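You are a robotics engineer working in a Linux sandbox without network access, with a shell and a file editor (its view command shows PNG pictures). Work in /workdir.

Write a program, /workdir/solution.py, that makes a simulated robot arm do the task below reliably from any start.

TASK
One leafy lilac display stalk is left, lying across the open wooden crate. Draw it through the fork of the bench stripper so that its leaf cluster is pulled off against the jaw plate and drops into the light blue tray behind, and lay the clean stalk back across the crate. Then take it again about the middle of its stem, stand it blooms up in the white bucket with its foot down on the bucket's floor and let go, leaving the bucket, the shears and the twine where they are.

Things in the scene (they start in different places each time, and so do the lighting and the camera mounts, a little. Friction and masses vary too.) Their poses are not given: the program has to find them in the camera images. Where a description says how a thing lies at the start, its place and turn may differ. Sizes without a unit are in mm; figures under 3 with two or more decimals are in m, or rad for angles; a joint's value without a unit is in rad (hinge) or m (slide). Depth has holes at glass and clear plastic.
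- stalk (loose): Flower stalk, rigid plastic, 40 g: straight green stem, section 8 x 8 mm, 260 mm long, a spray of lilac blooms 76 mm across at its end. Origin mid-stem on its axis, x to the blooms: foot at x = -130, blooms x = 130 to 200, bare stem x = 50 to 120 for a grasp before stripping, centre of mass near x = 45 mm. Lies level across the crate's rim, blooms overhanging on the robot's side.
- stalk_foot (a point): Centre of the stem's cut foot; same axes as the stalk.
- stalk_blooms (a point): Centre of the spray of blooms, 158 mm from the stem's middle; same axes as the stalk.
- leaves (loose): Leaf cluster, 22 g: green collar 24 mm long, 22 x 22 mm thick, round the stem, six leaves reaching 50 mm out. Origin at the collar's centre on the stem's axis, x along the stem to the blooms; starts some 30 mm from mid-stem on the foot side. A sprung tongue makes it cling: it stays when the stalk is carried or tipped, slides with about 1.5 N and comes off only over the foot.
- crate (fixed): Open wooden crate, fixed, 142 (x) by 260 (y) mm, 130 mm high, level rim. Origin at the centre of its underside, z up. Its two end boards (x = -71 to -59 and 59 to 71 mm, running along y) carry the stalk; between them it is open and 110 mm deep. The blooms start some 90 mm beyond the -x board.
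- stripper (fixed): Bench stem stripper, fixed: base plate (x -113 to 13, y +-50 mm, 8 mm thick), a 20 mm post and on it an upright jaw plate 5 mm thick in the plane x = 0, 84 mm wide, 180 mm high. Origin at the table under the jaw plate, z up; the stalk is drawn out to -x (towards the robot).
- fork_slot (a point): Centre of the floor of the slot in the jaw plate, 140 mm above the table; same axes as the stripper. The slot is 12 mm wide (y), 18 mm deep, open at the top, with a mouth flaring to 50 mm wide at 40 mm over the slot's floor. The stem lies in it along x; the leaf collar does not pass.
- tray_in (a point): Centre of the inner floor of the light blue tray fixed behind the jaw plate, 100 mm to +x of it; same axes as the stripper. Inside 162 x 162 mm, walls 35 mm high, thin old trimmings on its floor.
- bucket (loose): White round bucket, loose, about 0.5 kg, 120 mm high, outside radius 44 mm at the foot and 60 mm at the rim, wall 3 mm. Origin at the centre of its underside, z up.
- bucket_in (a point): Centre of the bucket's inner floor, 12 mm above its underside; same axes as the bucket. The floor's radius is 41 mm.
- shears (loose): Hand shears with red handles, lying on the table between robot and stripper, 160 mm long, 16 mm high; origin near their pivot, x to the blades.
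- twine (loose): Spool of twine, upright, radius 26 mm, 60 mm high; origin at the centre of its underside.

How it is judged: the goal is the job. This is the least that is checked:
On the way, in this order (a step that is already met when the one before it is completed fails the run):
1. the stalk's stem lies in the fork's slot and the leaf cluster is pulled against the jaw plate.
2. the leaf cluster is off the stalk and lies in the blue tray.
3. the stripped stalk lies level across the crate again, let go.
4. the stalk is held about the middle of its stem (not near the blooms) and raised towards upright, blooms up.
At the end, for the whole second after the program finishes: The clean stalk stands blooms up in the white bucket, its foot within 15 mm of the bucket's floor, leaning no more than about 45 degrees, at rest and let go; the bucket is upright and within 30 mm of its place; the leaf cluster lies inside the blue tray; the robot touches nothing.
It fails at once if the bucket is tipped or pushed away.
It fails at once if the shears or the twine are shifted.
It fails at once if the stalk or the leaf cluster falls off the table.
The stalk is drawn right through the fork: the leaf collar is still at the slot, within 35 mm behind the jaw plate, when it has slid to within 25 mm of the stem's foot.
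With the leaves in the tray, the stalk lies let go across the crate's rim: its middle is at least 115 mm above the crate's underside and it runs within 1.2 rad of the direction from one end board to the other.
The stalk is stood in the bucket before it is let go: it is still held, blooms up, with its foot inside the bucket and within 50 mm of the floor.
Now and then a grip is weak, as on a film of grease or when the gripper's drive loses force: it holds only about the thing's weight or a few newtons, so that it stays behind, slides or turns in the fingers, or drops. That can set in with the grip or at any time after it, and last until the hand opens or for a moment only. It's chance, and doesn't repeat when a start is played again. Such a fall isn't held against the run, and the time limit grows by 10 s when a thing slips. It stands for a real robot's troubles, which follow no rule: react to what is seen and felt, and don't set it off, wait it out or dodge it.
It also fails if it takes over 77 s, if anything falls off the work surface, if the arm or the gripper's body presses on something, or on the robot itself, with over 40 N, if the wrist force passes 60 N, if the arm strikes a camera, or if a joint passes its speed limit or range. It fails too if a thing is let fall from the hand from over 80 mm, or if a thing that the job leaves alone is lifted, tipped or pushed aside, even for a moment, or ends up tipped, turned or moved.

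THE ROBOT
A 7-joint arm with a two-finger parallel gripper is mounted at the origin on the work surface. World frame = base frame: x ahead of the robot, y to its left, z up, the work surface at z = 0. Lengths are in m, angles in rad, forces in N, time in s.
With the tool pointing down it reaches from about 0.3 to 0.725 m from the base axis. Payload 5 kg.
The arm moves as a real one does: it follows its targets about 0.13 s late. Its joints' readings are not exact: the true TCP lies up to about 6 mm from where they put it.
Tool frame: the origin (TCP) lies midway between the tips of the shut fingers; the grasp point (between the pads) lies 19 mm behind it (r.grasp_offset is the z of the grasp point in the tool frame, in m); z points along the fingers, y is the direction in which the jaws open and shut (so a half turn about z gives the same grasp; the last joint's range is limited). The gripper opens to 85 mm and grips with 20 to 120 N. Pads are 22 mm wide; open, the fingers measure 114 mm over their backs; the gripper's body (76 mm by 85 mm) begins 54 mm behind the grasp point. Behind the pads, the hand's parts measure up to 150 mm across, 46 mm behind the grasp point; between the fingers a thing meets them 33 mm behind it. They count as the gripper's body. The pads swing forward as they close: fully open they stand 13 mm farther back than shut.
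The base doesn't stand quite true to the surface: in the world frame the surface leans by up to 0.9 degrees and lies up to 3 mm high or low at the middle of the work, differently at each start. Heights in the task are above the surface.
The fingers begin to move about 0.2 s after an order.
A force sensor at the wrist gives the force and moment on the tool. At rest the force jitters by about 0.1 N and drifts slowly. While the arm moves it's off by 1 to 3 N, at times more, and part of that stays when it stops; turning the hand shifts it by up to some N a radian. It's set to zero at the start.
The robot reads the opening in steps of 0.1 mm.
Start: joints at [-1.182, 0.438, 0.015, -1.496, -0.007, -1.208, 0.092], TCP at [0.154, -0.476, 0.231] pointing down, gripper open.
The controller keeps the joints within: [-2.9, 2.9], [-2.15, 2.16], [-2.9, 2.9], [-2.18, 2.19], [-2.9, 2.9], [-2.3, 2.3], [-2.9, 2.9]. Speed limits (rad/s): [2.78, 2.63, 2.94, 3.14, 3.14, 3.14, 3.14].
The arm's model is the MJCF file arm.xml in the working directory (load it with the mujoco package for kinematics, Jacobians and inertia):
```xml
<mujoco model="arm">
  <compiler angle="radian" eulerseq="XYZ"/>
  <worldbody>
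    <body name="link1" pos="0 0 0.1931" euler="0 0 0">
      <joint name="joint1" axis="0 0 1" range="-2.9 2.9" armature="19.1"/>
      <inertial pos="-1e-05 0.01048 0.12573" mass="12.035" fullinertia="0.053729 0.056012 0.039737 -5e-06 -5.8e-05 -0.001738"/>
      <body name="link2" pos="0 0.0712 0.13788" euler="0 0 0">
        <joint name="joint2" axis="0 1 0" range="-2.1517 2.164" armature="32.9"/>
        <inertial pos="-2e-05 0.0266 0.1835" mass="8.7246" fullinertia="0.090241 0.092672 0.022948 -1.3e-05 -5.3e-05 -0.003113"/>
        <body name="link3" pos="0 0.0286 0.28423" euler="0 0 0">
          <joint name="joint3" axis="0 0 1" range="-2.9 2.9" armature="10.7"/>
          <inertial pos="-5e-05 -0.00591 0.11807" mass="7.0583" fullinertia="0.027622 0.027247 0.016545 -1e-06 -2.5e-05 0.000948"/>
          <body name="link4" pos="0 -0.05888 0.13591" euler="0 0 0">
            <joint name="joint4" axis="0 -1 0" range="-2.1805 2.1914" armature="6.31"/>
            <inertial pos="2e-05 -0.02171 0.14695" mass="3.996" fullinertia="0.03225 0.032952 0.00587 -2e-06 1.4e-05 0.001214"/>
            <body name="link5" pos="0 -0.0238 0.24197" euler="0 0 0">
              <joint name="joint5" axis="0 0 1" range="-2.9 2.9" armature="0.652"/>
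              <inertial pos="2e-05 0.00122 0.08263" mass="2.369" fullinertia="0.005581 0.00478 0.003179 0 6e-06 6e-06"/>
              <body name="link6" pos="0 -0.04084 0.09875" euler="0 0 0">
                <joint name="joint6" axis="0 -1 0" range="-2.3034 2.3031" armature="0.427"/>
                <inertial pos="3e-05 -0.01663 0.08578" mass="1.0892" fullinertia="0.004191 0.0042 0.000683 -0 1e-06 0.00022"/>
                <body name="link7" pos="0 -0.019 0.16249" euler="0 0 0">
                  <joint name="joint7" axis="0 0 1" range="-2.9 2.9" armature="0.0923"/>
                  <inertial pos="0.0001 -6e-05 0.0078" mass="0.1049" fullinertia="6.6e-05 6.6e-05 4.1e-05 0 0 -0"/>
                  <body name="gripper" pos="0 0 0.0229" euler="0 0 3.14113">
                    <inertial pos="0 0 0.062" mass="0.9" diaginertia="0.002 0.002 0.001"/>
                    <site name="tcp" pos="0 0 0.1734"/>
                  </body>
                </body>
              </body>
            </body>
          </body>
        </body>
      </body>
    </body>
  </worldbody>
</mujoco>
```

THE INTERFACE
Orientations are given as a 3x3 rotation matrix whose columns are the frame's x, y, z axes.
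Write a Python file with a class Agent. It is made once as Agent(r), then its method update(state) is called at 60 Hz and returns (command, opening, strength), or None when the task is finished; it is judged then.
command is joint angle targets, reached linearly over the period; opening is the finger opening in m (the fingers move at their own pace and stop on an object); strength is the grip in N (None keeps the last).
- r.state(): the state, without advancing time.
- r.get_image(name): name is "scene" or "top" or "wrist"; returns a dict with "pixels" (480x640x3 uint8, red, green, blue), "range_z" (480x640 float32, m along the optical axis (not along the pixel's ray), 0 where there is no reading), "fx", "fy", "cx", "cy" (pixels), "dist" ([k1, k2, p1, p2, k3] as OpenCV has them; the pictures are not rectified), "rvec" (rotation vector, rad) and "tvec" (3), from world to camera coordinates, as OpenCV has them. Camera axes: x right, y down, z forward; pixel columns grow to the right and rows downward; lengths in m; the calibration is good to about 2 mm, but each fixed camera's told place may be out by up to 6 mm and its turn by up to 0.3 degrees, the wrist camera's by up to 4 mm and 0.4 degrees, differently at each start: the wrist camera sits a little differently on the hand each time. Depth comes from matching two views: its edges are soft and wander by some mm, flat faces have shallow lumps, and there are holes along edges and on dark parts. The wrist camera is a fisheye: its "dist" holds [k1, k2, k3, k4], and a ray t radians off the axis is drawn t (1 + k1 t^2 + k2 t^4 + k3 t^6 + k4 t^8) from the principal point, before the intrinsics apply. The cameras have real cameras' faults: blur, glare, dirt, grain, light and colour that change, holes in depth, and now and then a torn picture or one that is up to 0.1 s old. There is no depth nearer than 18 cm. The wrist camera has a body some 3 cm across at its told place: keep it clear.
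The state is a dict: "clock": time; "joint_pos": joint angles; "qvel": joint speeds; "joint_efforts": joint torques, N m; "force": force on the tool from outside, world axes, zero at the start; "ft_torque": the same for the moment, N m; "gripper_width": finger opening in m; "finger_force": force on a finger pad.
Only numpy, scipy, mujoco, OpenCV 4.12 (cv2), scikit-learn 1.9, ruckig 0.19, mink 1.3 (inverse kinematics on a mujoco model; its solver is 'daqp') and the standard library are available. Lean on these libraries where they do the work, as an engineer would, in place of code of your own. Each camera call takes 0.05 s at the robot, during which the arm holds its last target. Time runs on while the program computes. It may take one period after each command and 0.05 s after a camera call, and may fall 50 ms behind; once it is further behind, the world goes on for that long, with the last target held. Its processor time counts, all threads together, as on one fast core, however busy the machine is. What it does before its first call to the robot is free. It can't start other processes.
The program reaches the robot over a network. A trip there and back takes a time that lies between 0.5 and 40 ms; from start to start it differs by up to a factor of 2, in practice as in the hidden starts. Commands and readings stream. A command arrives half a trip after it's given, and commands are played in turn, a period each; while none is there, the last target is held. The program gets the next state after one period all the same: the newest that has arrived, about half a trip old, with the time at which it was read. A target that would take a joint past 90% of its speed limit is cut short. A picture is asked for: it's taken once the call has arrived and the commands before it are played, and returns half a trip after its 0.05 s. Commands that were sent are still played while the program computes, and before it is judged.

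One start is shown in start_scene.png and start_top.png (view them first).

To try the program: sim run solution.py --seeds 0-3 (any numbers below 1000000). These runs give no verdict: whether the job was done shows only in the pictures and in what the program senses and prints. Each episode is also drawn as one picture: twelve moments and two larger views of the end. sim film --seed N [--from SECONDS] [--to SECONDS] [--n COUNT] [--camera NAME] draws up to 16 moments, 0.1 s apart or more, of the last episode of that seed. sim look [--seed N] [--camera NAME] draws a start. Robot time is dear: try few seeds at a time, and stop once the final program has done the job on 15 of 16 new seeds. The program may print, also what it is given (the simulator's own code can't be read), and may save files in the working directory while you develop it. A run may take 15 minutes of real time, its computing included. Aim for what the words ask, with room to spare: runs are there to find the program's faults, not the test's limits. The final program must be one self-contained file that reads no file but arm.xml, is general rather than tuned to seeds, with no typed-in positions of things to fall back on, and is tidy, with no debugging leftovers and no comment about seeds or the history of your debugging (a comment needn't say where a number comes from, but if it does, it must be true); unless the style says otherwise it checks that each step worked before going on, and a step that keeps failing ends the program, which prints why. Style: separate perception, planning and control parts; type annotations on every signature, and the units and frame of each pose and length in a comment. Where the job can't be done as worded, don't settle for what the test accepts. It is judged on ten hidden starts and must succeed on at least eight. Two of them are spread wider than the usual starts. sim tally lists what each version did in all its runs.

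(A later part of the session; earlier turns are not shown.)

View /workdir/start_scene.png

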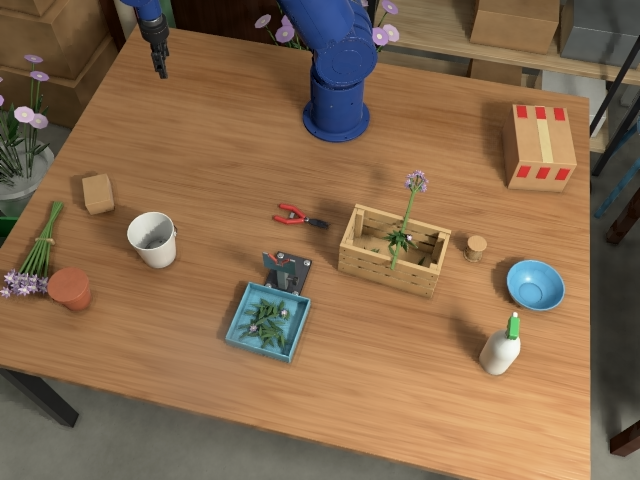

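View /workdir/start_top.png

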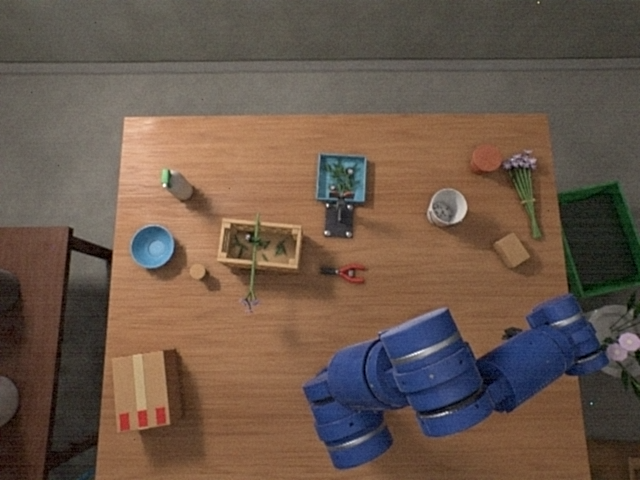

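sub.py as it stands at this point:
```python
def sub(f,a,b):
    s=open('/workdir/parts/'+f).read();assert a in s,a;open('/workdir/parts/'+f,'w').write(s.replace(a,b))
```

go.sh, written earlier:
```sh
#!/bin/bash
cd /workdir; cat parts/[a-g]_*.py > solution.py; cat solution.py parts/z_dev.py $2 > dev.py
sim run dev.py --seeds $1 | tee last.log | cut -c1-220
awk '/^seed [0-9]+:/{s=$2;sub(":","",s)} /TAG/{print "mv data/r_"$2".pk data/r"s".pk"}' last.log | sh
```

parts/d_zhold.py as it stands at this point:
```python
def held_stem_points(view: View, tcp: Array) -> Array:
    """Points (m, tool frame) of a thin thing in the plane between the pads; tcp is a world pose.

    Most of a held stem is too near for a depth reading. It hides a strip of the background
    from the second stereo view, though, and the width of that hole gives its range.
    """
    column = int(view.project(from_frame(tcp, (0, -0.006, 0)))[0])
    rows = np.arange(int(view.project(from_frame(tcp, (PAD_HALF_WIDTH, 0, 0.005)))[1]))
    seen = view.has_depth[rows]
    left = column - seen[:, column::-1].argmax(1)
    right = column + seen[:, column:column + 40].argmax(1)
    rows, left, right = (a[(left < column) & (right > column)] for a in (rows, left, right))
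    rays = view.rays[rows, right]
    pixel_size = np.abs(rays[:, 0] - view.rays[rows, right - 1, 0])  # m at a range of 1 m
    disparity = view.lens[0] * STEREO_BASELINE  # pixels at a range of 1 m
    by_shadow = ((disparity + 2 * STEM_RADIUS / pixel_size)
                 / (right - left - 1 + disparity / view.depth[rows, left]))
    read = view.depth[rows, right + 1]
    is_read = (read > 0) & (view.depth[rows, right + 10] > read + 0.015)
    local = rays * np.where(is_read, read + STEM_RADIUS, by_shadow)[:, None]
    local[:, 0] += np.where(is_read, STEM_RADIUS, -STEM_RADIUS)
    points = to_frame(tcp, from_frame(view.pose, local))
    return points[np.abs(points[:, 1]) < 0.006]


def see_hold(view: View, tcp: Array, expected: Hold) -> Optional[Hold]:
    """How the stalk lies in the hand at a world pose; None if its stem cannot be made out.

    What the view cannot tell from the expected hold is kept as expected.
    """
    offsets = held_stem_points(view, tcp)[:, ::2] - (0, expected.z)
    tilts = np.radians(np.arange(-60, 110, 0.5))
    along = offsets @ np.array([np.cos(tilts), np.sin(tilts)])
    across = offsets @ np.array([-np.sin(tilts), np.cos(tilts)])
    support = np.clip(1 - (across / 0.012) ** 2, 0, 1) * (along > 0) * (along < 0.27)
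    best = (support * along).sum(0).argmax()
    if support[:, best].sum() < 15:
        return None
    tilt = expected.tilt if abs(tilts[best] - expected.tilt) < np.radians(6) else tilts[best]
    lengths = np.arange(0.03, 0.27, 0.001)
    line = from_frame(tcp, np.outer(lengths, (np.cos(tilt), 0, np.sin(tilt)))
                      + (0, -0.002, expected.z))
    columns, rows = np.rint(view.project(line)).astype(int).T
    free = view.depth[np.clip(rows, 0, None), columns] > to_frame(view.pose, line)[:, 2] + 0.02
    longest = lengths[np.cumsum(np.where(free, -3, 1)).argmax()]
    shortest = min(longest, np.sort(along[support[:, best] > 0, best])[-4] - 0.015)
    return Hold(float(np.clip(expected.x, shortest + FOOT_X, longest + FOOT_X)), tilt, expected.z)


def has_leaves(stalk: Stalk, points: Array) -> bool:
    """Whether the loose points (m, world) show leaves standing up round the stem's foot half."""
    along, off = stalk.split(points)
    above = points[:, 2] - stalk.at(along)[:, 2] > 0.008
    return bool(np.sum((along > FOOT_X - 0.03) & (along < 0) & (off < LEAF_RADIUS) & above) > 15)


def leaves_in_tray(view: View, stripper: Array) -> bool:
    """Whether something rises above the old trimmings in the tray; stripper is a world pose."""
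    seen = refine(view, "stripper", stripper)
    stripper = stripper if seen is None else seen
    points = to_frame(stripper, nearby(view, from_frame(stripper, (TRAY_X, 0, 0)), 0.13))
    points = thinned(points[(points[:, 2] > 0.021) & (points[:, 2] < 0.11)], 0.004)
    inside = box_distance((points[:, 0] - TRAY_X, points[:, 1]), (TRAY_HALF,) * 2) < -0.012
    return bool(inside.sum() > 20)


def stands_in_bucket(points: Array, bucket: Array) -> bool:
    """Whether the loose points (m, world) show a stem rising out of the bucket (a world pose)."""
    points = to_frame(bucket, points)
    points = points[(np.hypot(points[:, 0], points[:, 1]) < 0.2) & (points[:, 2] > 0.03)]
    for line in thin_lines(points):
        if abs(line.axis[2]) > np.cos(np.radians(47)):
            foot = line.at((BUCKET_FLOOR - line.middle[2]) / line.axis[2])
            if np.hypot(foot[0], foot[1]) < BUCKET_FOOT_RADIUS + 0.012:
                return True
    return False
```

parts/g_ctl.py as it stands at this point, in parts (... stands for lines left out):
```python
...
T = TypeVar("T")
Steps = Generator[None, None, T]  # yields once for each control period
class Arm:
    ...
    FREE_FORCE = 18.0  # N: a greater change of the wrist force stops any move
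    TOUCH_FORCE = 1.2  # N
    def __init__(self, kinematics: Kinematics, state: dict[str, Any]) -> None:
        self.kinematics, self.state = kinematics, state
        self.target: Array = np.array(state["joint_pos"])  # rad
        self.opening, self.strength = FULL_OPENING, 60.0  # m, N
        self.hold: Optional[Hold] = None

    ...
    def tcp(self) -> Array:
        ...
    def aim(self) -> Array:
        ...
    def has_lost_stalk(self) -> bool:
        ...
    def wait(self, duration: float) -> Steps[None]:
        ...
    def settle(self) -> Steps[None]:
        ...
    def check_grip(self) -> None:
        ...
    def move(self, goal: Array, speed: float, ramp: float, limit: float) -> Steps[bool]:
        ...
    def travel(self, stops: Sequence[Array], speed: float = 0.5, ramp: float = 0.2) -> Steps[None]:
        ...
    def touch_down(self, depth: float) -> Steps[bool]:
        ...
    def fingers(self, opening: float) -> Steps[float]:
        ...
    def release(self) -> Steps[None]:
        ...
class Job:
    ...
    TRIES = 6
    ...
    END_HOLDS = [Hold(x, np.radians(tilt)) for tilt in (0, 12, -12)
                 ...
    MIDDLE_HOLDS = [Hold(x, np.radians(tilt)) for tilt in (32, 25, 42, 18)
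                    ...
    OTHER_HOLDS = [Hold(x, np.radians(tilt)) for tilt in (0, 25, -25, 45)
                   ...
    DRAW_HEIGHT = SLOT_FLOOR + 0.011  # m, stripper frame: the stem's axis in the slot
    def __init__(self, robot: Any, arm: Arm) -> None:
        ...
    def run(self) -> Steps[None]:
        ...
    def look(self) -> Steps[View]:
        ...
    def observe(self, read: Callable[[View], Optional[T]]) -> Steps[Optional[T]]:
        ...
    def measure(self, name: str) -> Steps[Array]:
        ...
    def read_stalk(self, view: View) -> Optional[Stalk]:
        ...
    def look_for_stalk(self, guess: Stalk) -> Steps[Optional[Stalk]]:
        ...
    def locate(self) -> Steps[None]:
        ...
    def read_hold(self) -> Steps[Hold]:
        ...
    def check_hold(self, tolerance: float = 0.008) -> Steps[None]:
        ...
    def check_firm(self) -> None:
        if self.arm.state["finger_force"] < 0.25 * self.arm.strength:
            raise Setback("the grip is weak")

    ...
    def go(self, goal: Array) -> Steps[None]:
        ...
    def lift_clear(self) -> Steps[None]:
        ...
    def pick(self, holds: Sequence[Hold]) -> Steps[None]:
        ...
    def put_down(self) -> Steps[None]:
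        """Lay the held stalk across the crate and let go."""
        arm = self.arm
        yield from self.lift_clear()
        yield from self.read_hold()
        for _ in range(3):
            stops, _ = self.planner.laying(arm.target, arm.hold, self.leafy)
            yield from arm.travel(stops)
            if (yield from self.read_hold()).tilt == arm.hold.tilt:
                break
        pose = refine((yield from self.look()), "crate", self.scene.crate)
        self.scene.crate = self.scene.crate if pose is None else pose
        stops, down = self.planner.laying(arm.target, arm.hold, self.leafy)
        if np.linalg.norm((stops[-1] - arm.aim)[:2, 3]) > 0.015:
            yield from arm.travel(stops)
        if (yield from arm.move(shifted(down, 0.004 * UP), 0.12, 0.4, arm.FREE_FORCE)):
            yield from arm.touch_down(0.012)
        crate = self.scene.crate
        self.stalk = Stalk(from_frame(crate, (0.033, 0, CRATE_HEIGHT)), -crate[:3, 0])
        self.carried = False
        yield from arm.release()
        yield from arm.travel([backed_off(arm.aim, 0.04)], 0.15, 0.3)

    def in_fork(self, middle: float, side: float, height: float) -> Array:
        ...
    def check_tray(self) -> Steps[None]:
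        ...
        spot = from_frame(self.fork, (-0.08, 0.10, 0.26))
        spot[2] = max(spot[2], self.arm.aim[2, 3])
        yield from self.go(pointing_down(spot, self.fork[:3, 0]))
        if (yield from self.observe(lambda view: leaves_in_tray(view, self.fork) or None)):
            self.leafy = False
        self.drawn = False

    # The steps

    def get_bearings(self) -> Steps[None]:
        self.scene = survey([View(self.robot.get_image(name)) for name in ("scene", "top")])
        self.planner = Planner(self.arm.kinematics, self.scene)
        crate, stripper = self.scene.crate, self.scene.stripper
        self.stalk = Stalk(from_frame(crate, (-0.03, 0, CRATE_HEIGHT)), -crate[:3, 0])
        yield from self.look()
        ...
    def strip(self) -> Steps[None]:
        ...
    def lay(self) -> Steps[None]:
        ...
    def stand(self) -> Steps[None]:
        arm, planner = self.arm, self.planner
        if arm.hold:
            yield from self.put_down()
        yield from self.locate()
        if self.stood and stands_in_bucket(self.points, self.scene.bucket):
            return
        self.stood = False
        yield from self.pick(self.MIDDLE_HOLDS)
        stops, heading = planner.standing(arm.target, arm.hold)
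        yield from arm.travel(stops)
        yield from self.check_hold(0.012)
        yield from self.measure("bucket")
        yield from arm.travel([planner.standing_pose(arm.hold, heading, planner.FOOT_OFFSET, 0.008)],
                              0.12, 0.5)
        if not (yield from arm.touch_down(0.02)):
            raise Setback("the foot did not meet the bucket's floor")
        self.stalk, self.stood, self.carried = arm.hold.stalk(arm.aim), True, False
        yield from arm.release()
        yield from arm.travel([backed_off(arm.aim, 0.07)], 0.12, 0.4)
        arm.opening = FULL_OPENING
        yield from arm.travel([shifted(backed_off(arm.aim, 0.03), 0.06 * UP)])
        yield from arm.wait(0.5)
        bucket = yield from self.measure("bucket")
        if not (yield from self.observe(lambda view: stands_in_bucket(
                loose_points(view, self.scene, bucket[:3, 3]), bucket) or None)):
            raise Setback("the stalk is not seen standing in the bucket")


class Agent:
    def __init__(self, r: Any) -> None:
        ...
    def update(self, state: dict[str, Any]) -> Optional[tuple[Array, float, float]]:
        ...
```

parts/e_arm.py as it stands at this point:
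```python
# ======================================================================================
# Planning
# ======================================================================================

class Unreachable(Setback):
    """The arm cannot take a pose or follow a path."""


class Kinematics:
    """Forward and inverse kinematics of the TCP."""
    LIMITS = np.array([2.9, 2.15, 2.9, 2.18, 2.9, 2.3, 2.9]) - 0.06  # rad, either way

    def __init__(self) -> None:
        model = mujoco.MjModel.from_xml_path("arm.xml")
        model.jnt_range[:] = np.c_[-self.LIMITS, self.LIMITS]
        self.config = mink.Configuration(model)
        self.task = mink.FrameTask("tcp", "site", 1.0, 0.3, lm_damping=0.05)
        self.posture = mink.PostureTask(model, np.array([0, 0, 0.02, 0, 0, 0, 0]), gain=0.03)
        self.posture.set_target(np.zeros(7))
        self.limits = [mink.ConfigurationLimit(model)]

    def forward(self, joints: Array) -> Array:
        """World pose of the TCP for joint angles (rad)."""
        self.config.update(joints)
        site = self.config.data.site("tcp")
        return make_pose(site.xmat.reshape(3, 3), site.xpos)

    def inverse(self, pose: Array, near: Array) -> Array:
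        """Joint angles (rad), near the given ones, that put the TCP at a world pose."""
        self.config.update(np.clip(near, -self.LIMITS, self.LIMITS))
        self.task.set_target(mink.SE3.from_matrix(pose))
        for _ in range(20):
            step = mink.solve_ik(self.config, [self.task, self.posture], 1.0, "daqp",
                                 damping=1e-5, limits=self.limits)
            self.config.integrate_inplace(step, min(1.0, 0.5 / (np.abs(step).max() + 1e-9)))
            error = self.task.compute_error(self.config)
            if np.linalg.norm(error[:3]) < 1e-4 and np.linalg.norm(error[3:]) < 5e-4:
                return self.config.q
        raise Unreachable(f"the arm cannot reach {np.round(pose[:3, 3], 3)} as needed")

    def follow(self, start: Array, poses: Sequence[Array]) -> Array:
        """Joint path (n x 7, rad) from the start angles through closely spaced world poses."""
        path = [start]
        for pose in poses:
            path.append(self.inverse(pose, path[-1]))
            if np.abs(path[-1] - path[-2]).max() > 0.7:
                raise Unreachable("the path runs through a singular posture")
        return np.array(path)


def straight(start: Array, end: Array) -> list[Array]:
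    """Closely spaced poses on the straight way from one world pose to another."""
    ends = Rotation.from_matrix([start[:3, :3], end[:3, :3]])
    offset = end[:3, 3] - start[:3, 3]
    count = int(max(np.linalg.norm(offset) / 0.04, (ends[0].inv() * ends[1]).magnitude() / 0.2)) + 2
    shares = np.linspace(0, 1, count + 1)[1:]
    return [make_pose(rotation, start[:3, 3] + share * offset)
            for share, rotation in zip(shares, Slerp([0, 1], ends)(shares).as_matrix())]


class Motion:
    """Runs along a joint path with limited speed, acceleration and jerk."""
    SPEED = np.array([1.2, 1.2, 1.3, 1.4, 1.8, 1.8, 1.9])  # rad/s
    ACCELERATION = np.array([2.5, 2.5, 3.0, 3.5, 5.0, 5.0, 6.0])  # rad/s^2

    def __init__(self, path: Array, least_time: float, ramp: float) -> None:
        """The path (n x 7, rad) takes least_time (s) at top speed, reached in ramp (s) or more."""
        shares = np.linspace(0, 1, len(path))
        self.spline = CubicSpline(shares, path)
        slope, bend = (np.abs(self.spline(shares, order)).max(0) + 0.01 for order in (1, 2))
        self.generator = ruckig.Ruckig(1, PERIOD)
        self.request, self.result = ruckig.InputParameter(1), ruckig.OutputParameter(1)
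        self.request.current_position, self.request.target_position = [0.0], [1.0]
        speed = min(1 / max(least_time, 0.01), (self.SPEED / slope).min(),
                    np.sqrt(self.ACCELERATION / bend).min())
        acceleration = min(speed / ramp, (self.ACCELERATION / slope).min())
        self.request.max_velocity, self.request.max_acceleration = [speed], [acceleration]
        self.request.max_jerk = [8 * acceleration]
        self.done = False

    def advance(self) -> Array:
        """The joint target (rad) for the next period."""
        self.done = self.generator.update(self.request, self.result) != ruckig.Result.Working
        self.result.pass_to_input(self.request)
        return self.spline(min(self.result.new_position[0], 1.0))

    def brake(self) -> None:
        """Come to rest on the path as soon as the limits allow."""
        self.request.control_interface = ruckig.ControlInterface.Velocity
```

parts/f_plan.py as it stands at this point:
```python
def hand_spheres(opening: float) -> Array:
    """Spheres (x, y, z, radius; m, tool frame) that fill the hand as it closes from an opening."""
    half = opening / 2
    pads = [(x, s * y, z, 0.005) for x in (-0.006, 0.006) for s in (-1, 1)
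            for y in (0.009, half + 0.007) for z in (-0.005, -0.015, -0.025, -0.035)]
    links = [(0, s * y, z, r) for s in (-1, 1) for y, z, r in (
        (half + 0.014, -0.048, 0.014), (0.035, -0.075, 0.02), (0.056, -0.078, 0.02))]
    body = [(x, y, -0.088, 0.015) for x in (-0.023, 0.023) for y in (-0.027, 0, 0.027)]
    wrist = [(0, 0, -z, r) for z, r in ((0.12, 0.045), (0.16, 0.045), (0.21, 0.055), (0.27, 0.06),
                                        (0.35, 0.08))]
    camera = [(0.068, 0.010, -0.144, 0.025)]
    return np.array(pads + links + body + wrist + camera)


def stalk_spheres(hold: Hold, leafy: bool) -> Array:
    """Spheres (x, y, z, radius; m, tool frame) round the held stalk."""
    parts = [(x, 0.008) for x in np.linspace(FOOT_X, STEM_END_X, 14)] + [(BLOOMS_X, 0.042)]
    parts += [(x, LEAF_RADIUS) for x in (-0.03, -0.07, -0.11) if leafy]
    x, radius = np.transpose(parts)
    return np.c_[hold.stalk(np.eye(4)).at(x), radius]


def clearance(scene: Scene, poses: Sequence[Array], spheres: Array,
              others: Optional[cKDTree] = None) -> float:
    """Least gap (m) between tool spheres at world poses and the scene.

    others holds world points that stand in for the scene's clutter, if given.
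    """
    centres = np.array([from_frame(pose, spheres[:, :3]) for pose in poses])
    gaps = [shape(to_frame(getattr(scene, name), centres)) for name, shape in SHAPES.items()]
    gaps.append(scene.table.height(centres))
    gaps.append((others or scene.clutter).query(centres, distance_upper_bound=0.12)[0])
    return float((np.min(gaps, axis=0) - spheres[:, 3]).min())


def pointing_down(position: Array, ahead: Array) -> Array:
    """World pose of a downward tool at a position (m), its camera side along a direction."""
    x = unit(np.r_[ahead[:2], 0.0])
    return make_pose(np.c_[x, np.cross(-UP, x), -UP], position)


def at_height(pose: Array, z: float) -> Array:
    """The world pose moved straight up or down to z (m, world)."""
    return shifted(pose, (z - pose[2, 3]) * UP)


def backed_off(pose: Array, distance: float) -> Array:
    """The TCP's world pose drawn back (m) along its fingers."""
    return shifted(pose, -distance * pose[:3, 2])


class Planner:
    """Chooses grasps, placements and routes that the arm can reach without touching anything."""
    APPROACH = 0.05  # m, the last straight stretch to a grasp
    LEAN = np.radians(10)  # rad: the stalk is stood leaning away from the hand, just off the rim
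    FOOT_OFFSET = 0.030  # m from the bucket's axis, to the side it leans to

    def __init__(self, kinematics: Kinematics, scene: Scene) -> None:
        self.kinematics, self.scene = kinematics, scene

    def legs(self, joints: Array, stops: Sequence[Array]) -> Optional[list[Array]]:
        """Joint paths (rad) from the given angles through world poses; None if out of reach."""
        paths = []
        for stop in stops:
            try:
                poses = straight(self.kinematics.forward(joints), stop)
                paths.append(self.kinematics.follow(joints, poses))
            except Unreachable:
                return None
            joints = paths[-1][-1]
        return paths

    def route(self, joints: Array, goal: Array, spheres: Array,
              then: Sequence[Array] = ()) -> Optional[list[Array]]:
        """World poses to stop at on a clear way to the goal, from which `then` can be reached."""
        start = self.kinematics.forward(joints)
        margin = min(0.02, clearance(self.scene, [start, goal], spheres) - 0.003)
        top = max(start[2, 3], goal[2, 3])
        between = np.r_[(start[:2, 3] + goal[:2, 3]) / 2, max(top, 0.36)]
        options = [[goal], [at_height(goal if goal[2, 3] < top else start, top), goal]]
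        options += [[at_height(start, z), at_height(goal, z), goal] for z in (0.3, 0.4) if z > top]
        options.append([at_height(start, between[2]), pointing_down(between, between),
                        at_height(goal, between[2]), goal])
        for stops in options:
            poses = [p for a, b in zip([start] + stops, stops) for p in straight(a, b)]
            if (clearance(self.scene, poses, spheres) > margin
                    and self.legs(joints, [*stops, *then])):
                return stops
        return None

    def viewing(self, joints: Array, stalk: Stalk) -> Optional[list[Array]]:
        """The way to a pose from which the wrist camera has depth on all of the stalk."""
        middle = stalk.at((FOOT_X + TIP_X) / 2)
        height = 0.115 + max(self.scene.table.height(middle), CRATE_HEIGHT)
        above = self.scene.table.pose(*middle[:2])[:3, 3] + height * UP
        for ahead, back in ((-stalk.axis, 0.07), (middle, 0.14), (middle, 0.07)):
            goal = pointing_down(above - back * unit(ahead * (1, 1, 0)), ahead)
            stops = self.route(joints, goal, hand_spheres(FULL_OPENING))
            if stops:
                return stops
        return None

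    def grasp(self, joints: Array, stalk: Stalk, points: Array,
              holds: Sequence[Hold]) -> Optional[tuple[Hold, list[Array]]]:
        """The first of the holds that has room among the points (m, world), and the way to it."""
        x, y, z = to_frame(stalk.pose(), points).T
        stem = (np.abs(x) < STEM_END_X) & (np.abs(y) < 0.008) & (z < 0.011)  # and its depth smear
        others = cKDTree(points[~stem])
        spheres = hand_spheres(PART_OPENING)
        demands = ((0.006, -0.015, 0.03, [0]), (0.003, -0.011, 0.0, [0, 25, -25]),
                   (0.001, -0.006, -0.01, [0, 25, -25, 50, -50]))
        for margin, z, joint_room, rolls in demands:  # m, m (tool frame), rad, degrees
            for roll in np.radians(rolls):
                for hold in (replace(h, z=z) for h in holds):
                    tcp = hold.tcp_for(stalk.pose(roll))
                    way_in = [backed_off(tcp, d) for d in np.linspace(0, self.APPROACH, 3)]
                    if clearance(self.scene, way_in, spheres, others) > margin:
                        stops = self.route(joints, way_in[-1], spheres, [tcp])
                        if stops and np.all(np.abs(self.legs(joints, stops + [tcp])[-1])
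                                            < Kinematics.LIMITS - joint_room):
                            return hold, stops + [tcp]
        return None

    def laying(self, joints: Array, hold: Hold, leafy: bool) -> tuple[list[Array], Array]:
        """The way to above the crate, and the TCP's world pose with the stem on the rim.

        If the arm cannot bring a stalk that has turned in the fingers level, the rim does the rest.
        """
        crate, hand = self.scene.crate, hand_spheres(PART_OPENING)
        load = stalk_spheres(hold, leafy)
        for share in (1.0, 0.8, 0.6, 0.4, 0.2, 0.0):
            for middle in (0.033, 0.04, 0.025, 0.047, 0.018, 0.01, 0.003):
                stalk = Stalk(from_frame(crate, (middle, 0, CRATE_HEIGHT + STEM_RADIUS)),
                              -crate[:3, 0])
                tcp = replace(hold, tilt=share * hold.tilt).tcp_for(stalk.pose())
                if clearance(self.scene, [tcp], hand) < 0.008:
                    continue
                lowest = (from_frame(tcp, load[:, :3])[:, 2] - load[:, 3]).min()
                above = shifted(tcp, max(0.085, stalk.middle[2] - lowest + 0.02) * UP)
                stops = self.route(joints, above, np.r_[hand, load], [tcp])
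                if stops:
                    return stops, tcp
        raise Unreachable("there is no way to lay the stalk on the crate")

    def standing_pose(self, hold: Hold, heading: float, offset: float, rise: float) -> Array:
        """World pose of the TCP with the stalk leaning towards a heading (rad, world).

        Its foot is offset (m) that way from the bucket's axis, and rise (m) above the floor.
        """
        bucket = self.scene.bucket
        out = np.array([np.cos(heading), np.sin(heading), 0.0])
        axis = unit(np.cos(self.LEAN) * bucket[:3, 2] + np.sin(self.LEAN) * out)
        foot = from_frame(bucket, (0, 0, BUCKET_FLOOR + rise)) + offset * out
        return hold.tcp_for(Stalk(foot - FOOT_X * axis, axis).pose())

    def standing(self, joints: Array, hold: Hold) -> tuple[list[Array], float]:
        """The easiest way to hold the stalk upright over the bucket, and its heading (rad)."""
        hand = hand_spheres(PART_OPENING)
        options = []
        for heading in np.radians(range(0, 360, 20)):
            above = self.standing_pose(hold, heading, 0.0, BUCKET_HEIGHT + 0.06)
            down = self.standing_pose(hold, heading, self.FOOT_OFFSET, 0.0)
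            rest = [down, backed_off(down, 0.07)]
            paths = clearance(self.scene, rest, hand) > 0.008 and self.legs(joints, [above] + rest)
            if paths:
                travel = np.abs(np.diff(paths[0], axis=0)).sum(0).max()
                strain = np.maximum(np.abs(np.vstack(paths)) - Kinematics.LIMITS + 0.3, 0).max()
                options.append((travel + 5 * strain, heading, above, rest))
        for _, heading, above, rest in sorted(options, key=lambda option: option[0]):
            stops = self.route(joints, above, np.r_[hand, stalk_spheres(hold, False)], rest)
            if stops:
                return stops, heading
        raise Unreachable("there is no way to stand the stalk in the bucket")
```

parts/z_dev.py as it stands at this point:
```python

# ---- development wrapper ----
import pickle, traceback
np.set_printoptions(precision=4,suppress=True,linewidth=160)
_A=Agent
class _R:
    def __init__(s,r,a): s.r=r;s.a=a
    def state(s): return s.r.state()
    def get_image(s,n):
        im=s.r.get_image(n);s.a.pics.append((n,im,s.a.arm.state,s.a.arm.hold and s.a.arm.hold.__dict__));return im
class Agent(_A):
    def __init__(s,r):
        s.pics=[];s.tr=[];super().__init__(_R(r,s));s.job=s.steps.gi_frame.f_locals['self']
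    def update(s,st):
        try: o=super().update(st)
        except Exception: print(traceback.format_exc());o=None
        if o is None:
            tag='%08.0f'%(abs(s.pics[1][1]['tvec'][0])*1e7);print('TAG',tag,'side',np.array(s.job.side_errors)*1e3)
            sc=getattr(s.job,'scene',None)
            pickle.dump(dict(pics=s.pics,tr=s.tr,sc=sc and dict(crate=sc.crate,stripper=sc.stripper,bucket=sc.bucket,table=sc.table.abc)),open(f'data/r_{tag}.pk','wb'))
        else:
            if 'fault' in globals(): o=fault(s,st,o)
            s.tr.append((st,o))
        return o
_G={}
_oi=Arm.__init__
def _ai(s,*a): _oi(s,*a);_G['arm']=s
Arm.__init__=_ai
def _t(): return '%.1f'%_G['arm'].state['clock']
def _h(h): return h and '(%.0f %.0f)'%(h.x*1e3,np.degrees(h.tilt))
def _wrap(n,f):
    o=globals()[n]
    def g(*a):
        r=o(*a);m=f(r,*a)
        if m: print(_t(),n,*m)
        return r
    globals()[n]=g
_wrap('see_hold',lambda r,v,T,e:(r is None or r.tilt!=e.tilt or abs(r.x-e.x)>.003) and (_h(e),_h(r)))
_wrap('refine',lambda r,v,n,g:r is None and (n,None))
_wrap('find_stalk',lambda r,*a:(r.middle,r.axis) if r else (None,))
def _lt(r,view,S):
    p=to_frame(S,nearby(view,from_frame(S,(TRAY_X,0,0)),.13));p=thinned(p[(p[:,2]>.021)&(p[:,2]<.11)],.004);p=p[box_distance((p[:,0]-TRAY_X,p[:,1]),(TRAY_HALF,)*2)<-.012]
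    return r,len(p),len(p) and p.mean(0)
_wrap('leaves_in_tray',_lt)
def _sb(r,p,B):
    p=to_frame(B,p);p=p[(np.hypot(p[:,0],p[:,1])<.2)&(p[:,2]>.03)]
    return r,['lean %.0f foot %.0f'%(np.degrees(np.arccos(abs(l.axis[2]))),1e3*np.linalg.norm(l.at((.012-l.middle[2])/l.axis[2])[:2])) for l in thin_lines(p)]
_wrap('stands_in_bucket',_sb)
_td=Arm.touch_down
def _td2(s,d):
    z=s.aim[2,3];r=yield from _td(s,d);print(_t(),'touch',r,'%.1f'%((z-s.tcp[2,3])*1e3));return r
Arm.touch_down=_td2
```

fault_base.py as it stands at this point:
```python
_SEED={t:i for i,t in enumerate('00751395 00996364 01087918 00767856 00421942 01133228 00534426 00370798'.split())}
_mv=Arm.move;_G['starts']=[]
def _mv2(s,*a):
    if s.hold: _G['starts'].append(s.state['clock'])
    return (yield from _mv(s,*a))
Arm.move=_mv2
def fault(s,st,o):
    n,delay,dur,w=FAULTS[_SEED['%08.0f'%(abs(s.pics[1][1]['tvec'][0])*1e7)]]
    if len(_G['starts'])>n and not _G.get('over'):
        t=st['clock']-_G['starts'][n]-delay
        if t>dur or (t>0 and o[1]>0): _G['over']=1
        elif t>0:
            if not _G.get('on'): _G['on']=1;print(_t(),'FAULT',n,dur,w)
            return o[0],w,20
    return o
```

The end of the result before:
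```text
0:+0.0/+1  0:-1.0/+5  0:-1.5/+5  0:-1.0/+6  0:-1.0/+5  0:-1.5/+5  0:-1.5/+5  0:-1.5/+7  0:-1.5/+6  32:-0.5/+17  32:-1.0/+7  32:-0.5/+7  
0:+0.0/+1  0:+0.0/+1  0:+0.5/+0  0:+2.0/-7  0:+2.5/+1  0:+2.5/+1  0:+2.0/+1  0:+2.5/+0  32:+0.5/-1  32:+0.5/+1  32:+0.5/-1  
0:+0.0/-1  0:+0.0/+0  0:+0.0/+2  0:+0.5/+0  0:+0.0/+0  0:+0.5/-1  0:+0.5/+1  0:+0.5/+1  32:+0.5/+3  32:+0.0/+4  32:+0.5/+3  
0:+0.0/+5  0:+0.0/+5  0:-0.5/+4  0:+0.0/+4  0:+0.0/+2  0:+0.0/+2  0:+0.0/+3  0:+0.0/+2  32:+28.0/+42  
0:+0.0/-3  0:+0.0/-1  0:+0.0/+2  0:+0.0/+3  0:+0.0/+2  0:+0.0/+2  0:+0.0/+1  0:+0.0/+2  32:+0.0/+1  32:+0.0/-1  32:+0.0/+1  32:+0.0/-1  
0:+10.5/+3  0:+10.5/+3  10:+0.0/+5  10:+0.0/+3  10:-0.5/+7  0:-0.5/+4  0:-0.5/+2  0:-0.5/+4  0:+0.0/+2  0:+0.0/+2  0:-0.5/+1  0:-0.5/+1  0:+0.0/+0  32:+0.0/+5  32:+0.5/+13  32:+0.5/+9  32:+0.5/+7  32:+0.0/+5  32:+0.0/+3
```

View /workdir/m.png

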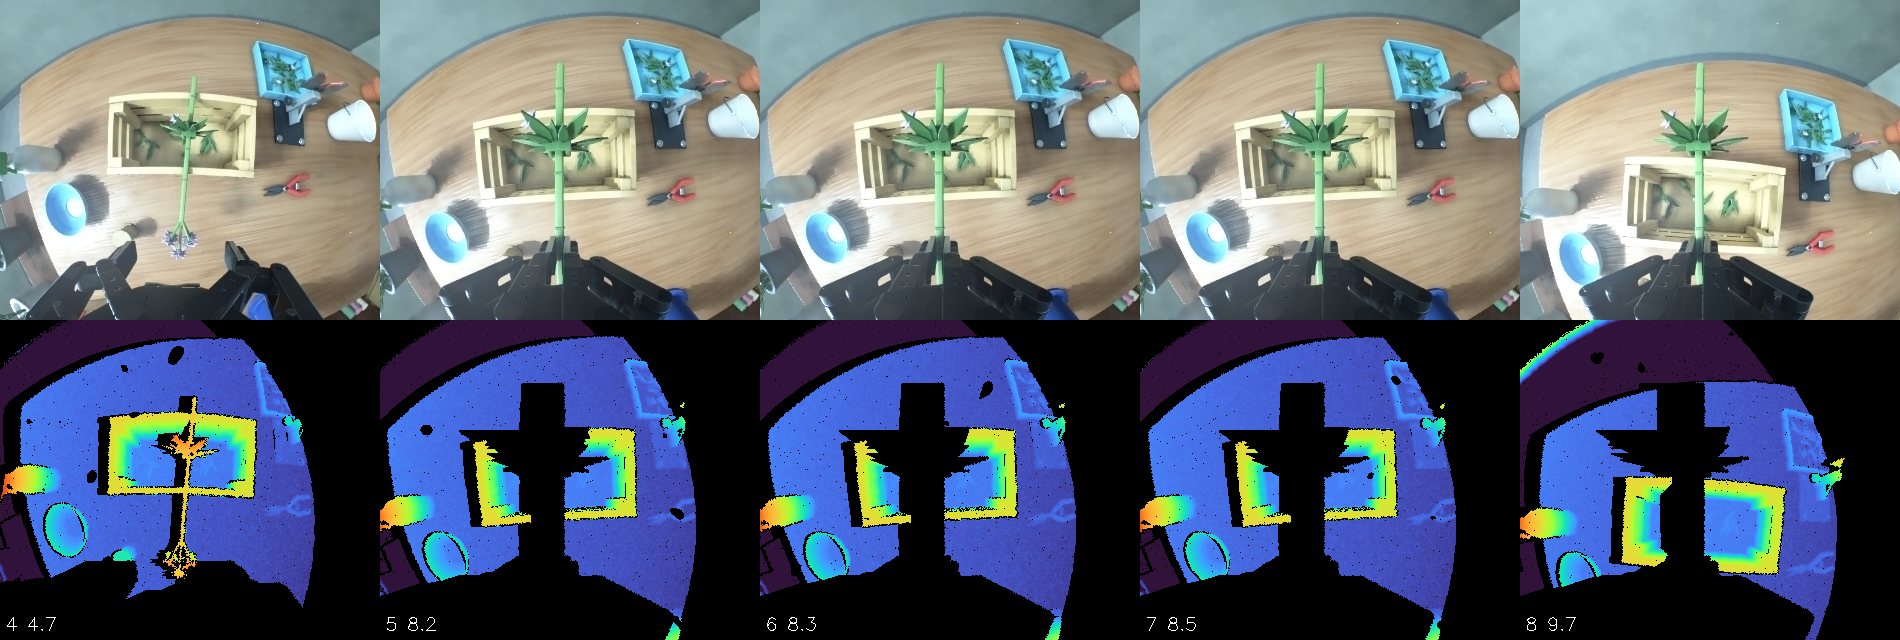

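```bash
cd /workdir; python3 - <<'E'
from sub import sub
sub('d_zhold.py','np.radians(6)','np.radians(3.2)')
sub('g_ctl.py','FULL_OPENING, 60.0','FULL_OPENING, 28.0')
sub('g_ctl.py','0.25 * self.arm.strength','0.4 * self.arm.strength')
sub('e_arm.py','''        acceleration = min(speed / ramp, (self.ACCELERATION / slope).min())
''','''        self.braking = (self.ACCELERATION / slope).min()
        acceleration = min(speed / ramp, self.braking)
''')
sub('e_arm.py','''ControlInterface.Velocity
''','''ControlInterface.Velocity
        self.request.max_acceleration, self.request.max_jerk = [self.braking], [8 * self.braking]
''')
sub('f_plan.py','''        for share in (1.0, 0.8, 0.6, 0.4, 0.2, 0.0):
            for middle in (0.033, 0.04, 0.025, 0.047, 0.018, 0.01, 0.003):
''','''        middles = (0.033, 0.04, 0.025, 0.047, 0.018, 0.01, 0.003)  # m, crate x of mid-stem
        if leafy:  # the leaves go between the boards
            middles = (-0.027, -0.02, -0.033, -0.01, 0.0, 0.01, 0.02)
        tilt = np.clip(hold.tilt, np.radians(-25), np.radians(35))
        for share in (1.0, 0.7, 0.4, 0.0):
            for middle in middles:
''')
sub('f_plan.py','tilt=share * hold.tilt','tilt=share * tilt')
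sub('f_plan.py','BUCKET_HEIGHT + 0.06)','BUCKET_HEIGHT + 0.075)')
sub('g_ctl.py','''        if (yield from arm.move(shifted(down, 0.004 * UP), 0.12, 0.4, arm.FREE_FORCE)):
            yield from arm.touch_down(0.012)
        crate = self.scene.crate
        self.stalk = Stalk(from_frame(crate, (0.033, 0, CRATE_HEIGHT)), -crate[:3, 0])
        self.carried = False
''','''        yield from arm.travel([shifted(down, 0.025 * UP)], 0.15, 0.3)
        if (yield from arm.move(shifted(down, 0.004 * UP), 0.04, 0.2, arm.FREE_FORCE)):
            yield from arm.touch_down(0.012)
        axis = -self.scene.crate[:3, 0]
        self.stalk = Stalk(from_frame(down, (0, 0, arm.hold.z)) - arm.hold.x * axis, axis)
        self.carried = False
''')
sub('g_ctl.py','''        stops, heading = planner.standing(arm.target, arm.hold)
        yield from arm.travel(stops)
        yield from self.check_hold(0.012)
        yield from self.measure("bucket")
        yield from arm.travel([planner.standing_pose(arm.hold, heading, planner.FOOT_OFFSET, 0.008)],
                              0.12, 0.5)
        if not (yield from arm.touch_down(0.02)):
''','''        heading = yield from self.raise_over_bucket()
        yield from self.measure("bucket")
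        inside, low = (planner.standing_pose(arm.hold, heading, share * planner.FOOT_OFFSET, rise)
                       for share, rise in ((0.7, 0.04), (1.0, 0.008)))
        yield from arm.travel([inside], 0.13, 0.4)
        yield from arm.move(low, 0.04, 0.3, 6.0)
        if not (yield from arm.touch_down(0.022)):
''')
sub('g_ctl.py','''    # The steps
''','''    def raise_over_bucket(self) -> Steps[float]:
        """Hold the stalk upright over the bucket and return the heading (rad, world) of its lean.

        A small slip on the way is allowed for, as long as the stem is still held about its middle.
        """
        arm = self.arm
        for _ in range(3):
            stops, heading = self.planner.standing(arm.target, arm.hold)
            yield from arm.travel(stops)
            before = yield from self.read_hold()
            if not (-0.005 < arm.hold.x < 0.04 and np.radians(12) < arm.hold.tilt < np.radians(55)):
                break
            if arm.hold.tilt == before.tilt:
                return heading
        raise Setback("the stalk has moved in the fingers")

    # The steps
''')
sub('z_dev.py',"s.a.pics.append((n,im,","s.a.pics.append((n,dict(im,pixels=cv2.imencode('.jpg',im['pixels'],[1,95])[1],range_z=cv2.imencode('.png',(np.minimum(im['range_z'],6)*1e4).astype(np.uint16))[1]),")
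E
cat >> u.py <<'E'
_l=pickle.load
def _load(f):
    d=_l(f)
    for p in d.get('pics',[]):
        im=p[1]
        if im['pixels'].ndim<3: im['pixels']=cv2.imdecode(im['pixels'],1);im['range_z']=cv2.imdecode(im['range_z'],-1).astype('f')/1e4
    return d
pickle.load=_load
E
cat > fault_base.py <<'E'
_SEED={t:i for i,t in enumerate('00751395 00996364 01087918 00767856 00421942 01133228 00534426 00370798'.split())}
def _mark(c,n):
    o=getattr(c,n)
    def g(*a): _G.setdefault(n,_G['arm'].state['clock']);return o(*a)
    setattr(c,n,g)
_mark(Planner,'standing');_mark(Planner,'laying');_mark(Job,'in_fork')
def fault(s,st,o):
    n,delay,dur,w=FAULTS[_SEED['%08.0f'%(abs(s.pics[1][1]['tvec'][0])*1e7)]]
    if n in _G and not _G.get('over'):
        t=st['clock']-_G[n]-delay
        _G['z']=_G.get('z',0)+1 if t>0 and st['finger_force']<.05 else 0
        if t>dur or (t>0 and o[1]>0) or _G['z']>12: _G['over']=1
        elif t>0:
            if not _G.get('on'): _G['on']=1;print(_t(),'FAULT',n,dur,w)
            return o[0],w,20
    return o
E
(cat fault_base.py; echo "FAULTS={0:('standing',0,99,.00799),1:('standing',1.0,.35,.014),2:('standing',2.3,.35,.014),3:('laying',.4,.35,.014)}") > fault.py; ./go.sh 0-3 fault.py
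```

```text
seed 0: stopped at 77.00 s: out of time (77.0 s, 1.97 s of it while the program computed)
  peaks (forces smoothed over 0.04 s; joint_speed as a share of its limit): {'wrist_N': 17.6, 'joint_speed': 0.52}
  printed:
    4.9 find_stalk [ 0.5758 -0.1921  0.1391] [-0.9692  0.2459 -0.0113]
    18.5 leaves_in_tray True 48 [ 0.1052 -0.0205  0.0233]
    23.4 touch True 3.2
    25.6 find_stalk [ 0.628 -0.231  0.138] [-0.9459  0.3242 -0.0092]
    29.7 FAULT standing 99 0.00799
    32.1 see_hold (12 32) None
    32.3 see_hold (12 32) None
    32.3 s, standing the stalk in the bucket: the stalk has moved in the fingers; trying again
    32.5 see_hold (12 -55) None
    32.7 see_hold (12 -55) None
    35.8 see_hold (12 -55) None
    36.0 see_hold (12 -55) None
    38.0 s, standing the stalk in the bucket: the stalk slipped out of the fingers; trying again
    39.4 find_stalk [0.7229 0.0472 0.0159] [-0.9839  0.1787 -0.0097]
    40.9 find_stalk None
    41.1 find_stalk None
    41.1 s, standing the stalk in the bucket: there is no room to grasp the stalk; trying again
    42.2 find_stalk None
    42.3 find_stalk None
    43.4 find_stalk None
    43.6 find_stalk None
    45.4 find_stalk None
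    45.5 find_stalk None
    48.4 find_stalk None
    48.6 find_stalk None
    50.0 find_stalk None
    50.1 find_stalk None
    51.5 find_stalk None
    51.7 find_stalk None
    53.0 find_stalk None
    53.2 find_stalk None
    53.2 s, standing the stalk in the bucket: the stalk is not seen; trying again
    54.6 find_stalk None
    54.8 find_stalk None
    55.8 find_stalk None
    56.0 find_stalk None
    57.7 find_stalk None
    57.8 find_stalk None
    60.8 find_stalk None
    60.9 find_stalk None
    62.3 find_stalk None
    62.5 find_stalk None
    63.8 find_stalk None
    64.0 find_stalk None
    65.4 find_stalk None
    65.5 find_stalk None
    65.5 s, standing the stalk in the bucket: the stalk is not seen; trying again
    67.0 find_stalk None
    67.2 find_stalk None
    68.2 find_stalk None
    68.3 find_stalk None
    70.0 find_stalk None
    70.2 find_stalk None
    73.1 find_stalk None
    73.3 find_stalk None
    74.6 find_stalk None
    74.8 find_stalk None
    76.2 find_stalk None
    76.4 find_stalk None
seed 1: ran (50.72 s, 0.9 s of it while the program computed)
  peaks (forces smoothed over 0.04 s; joint_speed as a share of its limit): {'wrist_N': 11.39, 'joint_speed': 0.49}
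  printed:
    4.5 find_stalk [0.5126 0.2995 0.1391] [-0.9629 -0.2695  0.0127]
    17.7 leaves_in_tray True 41 [0.133  0.003  0.0243]
    21.8 touch True 3.6
    24.0 find_stalk [0.5822 0.3067 0.1377] [-0.9486 -0.3163  0.003 ]
    29.3 FAULT standing 0.35 0.014
    30.6 s, standing the stalk in the bucket: the stalk slipped out of the fingers; trying again
    32.4 find_stalk [ 0.6024 -0.0999  0.0237] [-0.8835  0.4557  0.1086]
    33.7 find_stalk [ 0.6012 -0.0974  0.0218] [-0.8839  0.4545  0.1104]
    46.2 touch True 7.4
    49.3 stands_in_bucket True ['lean 41 foot 44']
    Done: the clean stalk stands in the bucket
    TAG 00996364 side [-1.    -1.25  -1.    -1.    -0.875 -1.125 -1.    -1.   ]
seed 2: ran (51.83 s, 0.67 s of it while the program computed)
  peaks (forces smoothed over 0.04 s; joint_speed as a share of its limit): {'wrist_N': 12.23, 'joint_speed': 0.6}
  printed:
    4.7 find_stalk [ 0.5367 -0.3001  0.1335] [-0.9523  0.305  -0.0098]
    18.3 leaves_in_tray True 53 [0.1259 0.0029 0.0239]
    23.1 touch True 3.7
    25.3 find_stalk [ 0.5911 -0.3198  0.1335] [-0.9583  0.2854 -0.012 ]
    31.6 FAULT standing 0.35 0.014
    32.1 see_hold (12 32) None
    32.3 see_hold (12 32) None
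    32.3 s, standing the stalk in the bucket: the stalk slipped out of the fingers; trying again
    34.4 find_stalk [0.4624 0.2177 0.0181] [ 0.9827 -0.1523  0.1053]
    36.7 refine stripper None
    36.7 find_stalk [0.4673 0.2197 0.0183] [ 0.9847 -0.1483  0.0917]
    47.4 touch True 7.1
    50.4 stands_in_bucket True ['lean 41 foot 44']
    Done: the clean stalk stands in the bucket
    TAG 01087918 side [2.25  1.875 2.5   2.375 2.25  2.    1.875 1.875]
seed 3: ran (36.65 s, 0.72 s of it while the program computed)
  peaks (forces smoothed over 0.04 s; joint_speed as a share of its limit): {'wrist_N': 4.84, 'joint_speed': 0.58}
  printed:
    4.7 find_stalk [0.4413 0.355  0.1365] [-0.9991 -0.0411 -0.0141]
    18.5 leaves_in_tray True 46 [0.0962 0.0129 0.0235]
    19.1 FAULT laying 0.35 0.014
    19.9 see_hold (70 0) None
    19.9 s, laying the stalk on the crate: the stalk slipped out of the fingers; trying again
    21.1 find_stalk [0.5296 0.2773 0.1367] [-0.9648  0.2628 -0.0076]
    32.1 touch True 2.3
    35.3 stands_in_bucket True ['lean 41 foot 47']
    Done: the clean stalk stands in the bucket
    TAG 00767856 side [1.5   1.375 1.375 1.25  1.375 1.25 ]
seed 0 drawn, picture: /workdir/pics/film_35_0.png
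seed 1 drawn, picture: /workdir/pics/film_35_1.png
seed 2 drawn, picture: /workdir/pics/film_35_2.png
seed 3 drawn, picture: /workdir/pics/film_35_3.png
4 run
```

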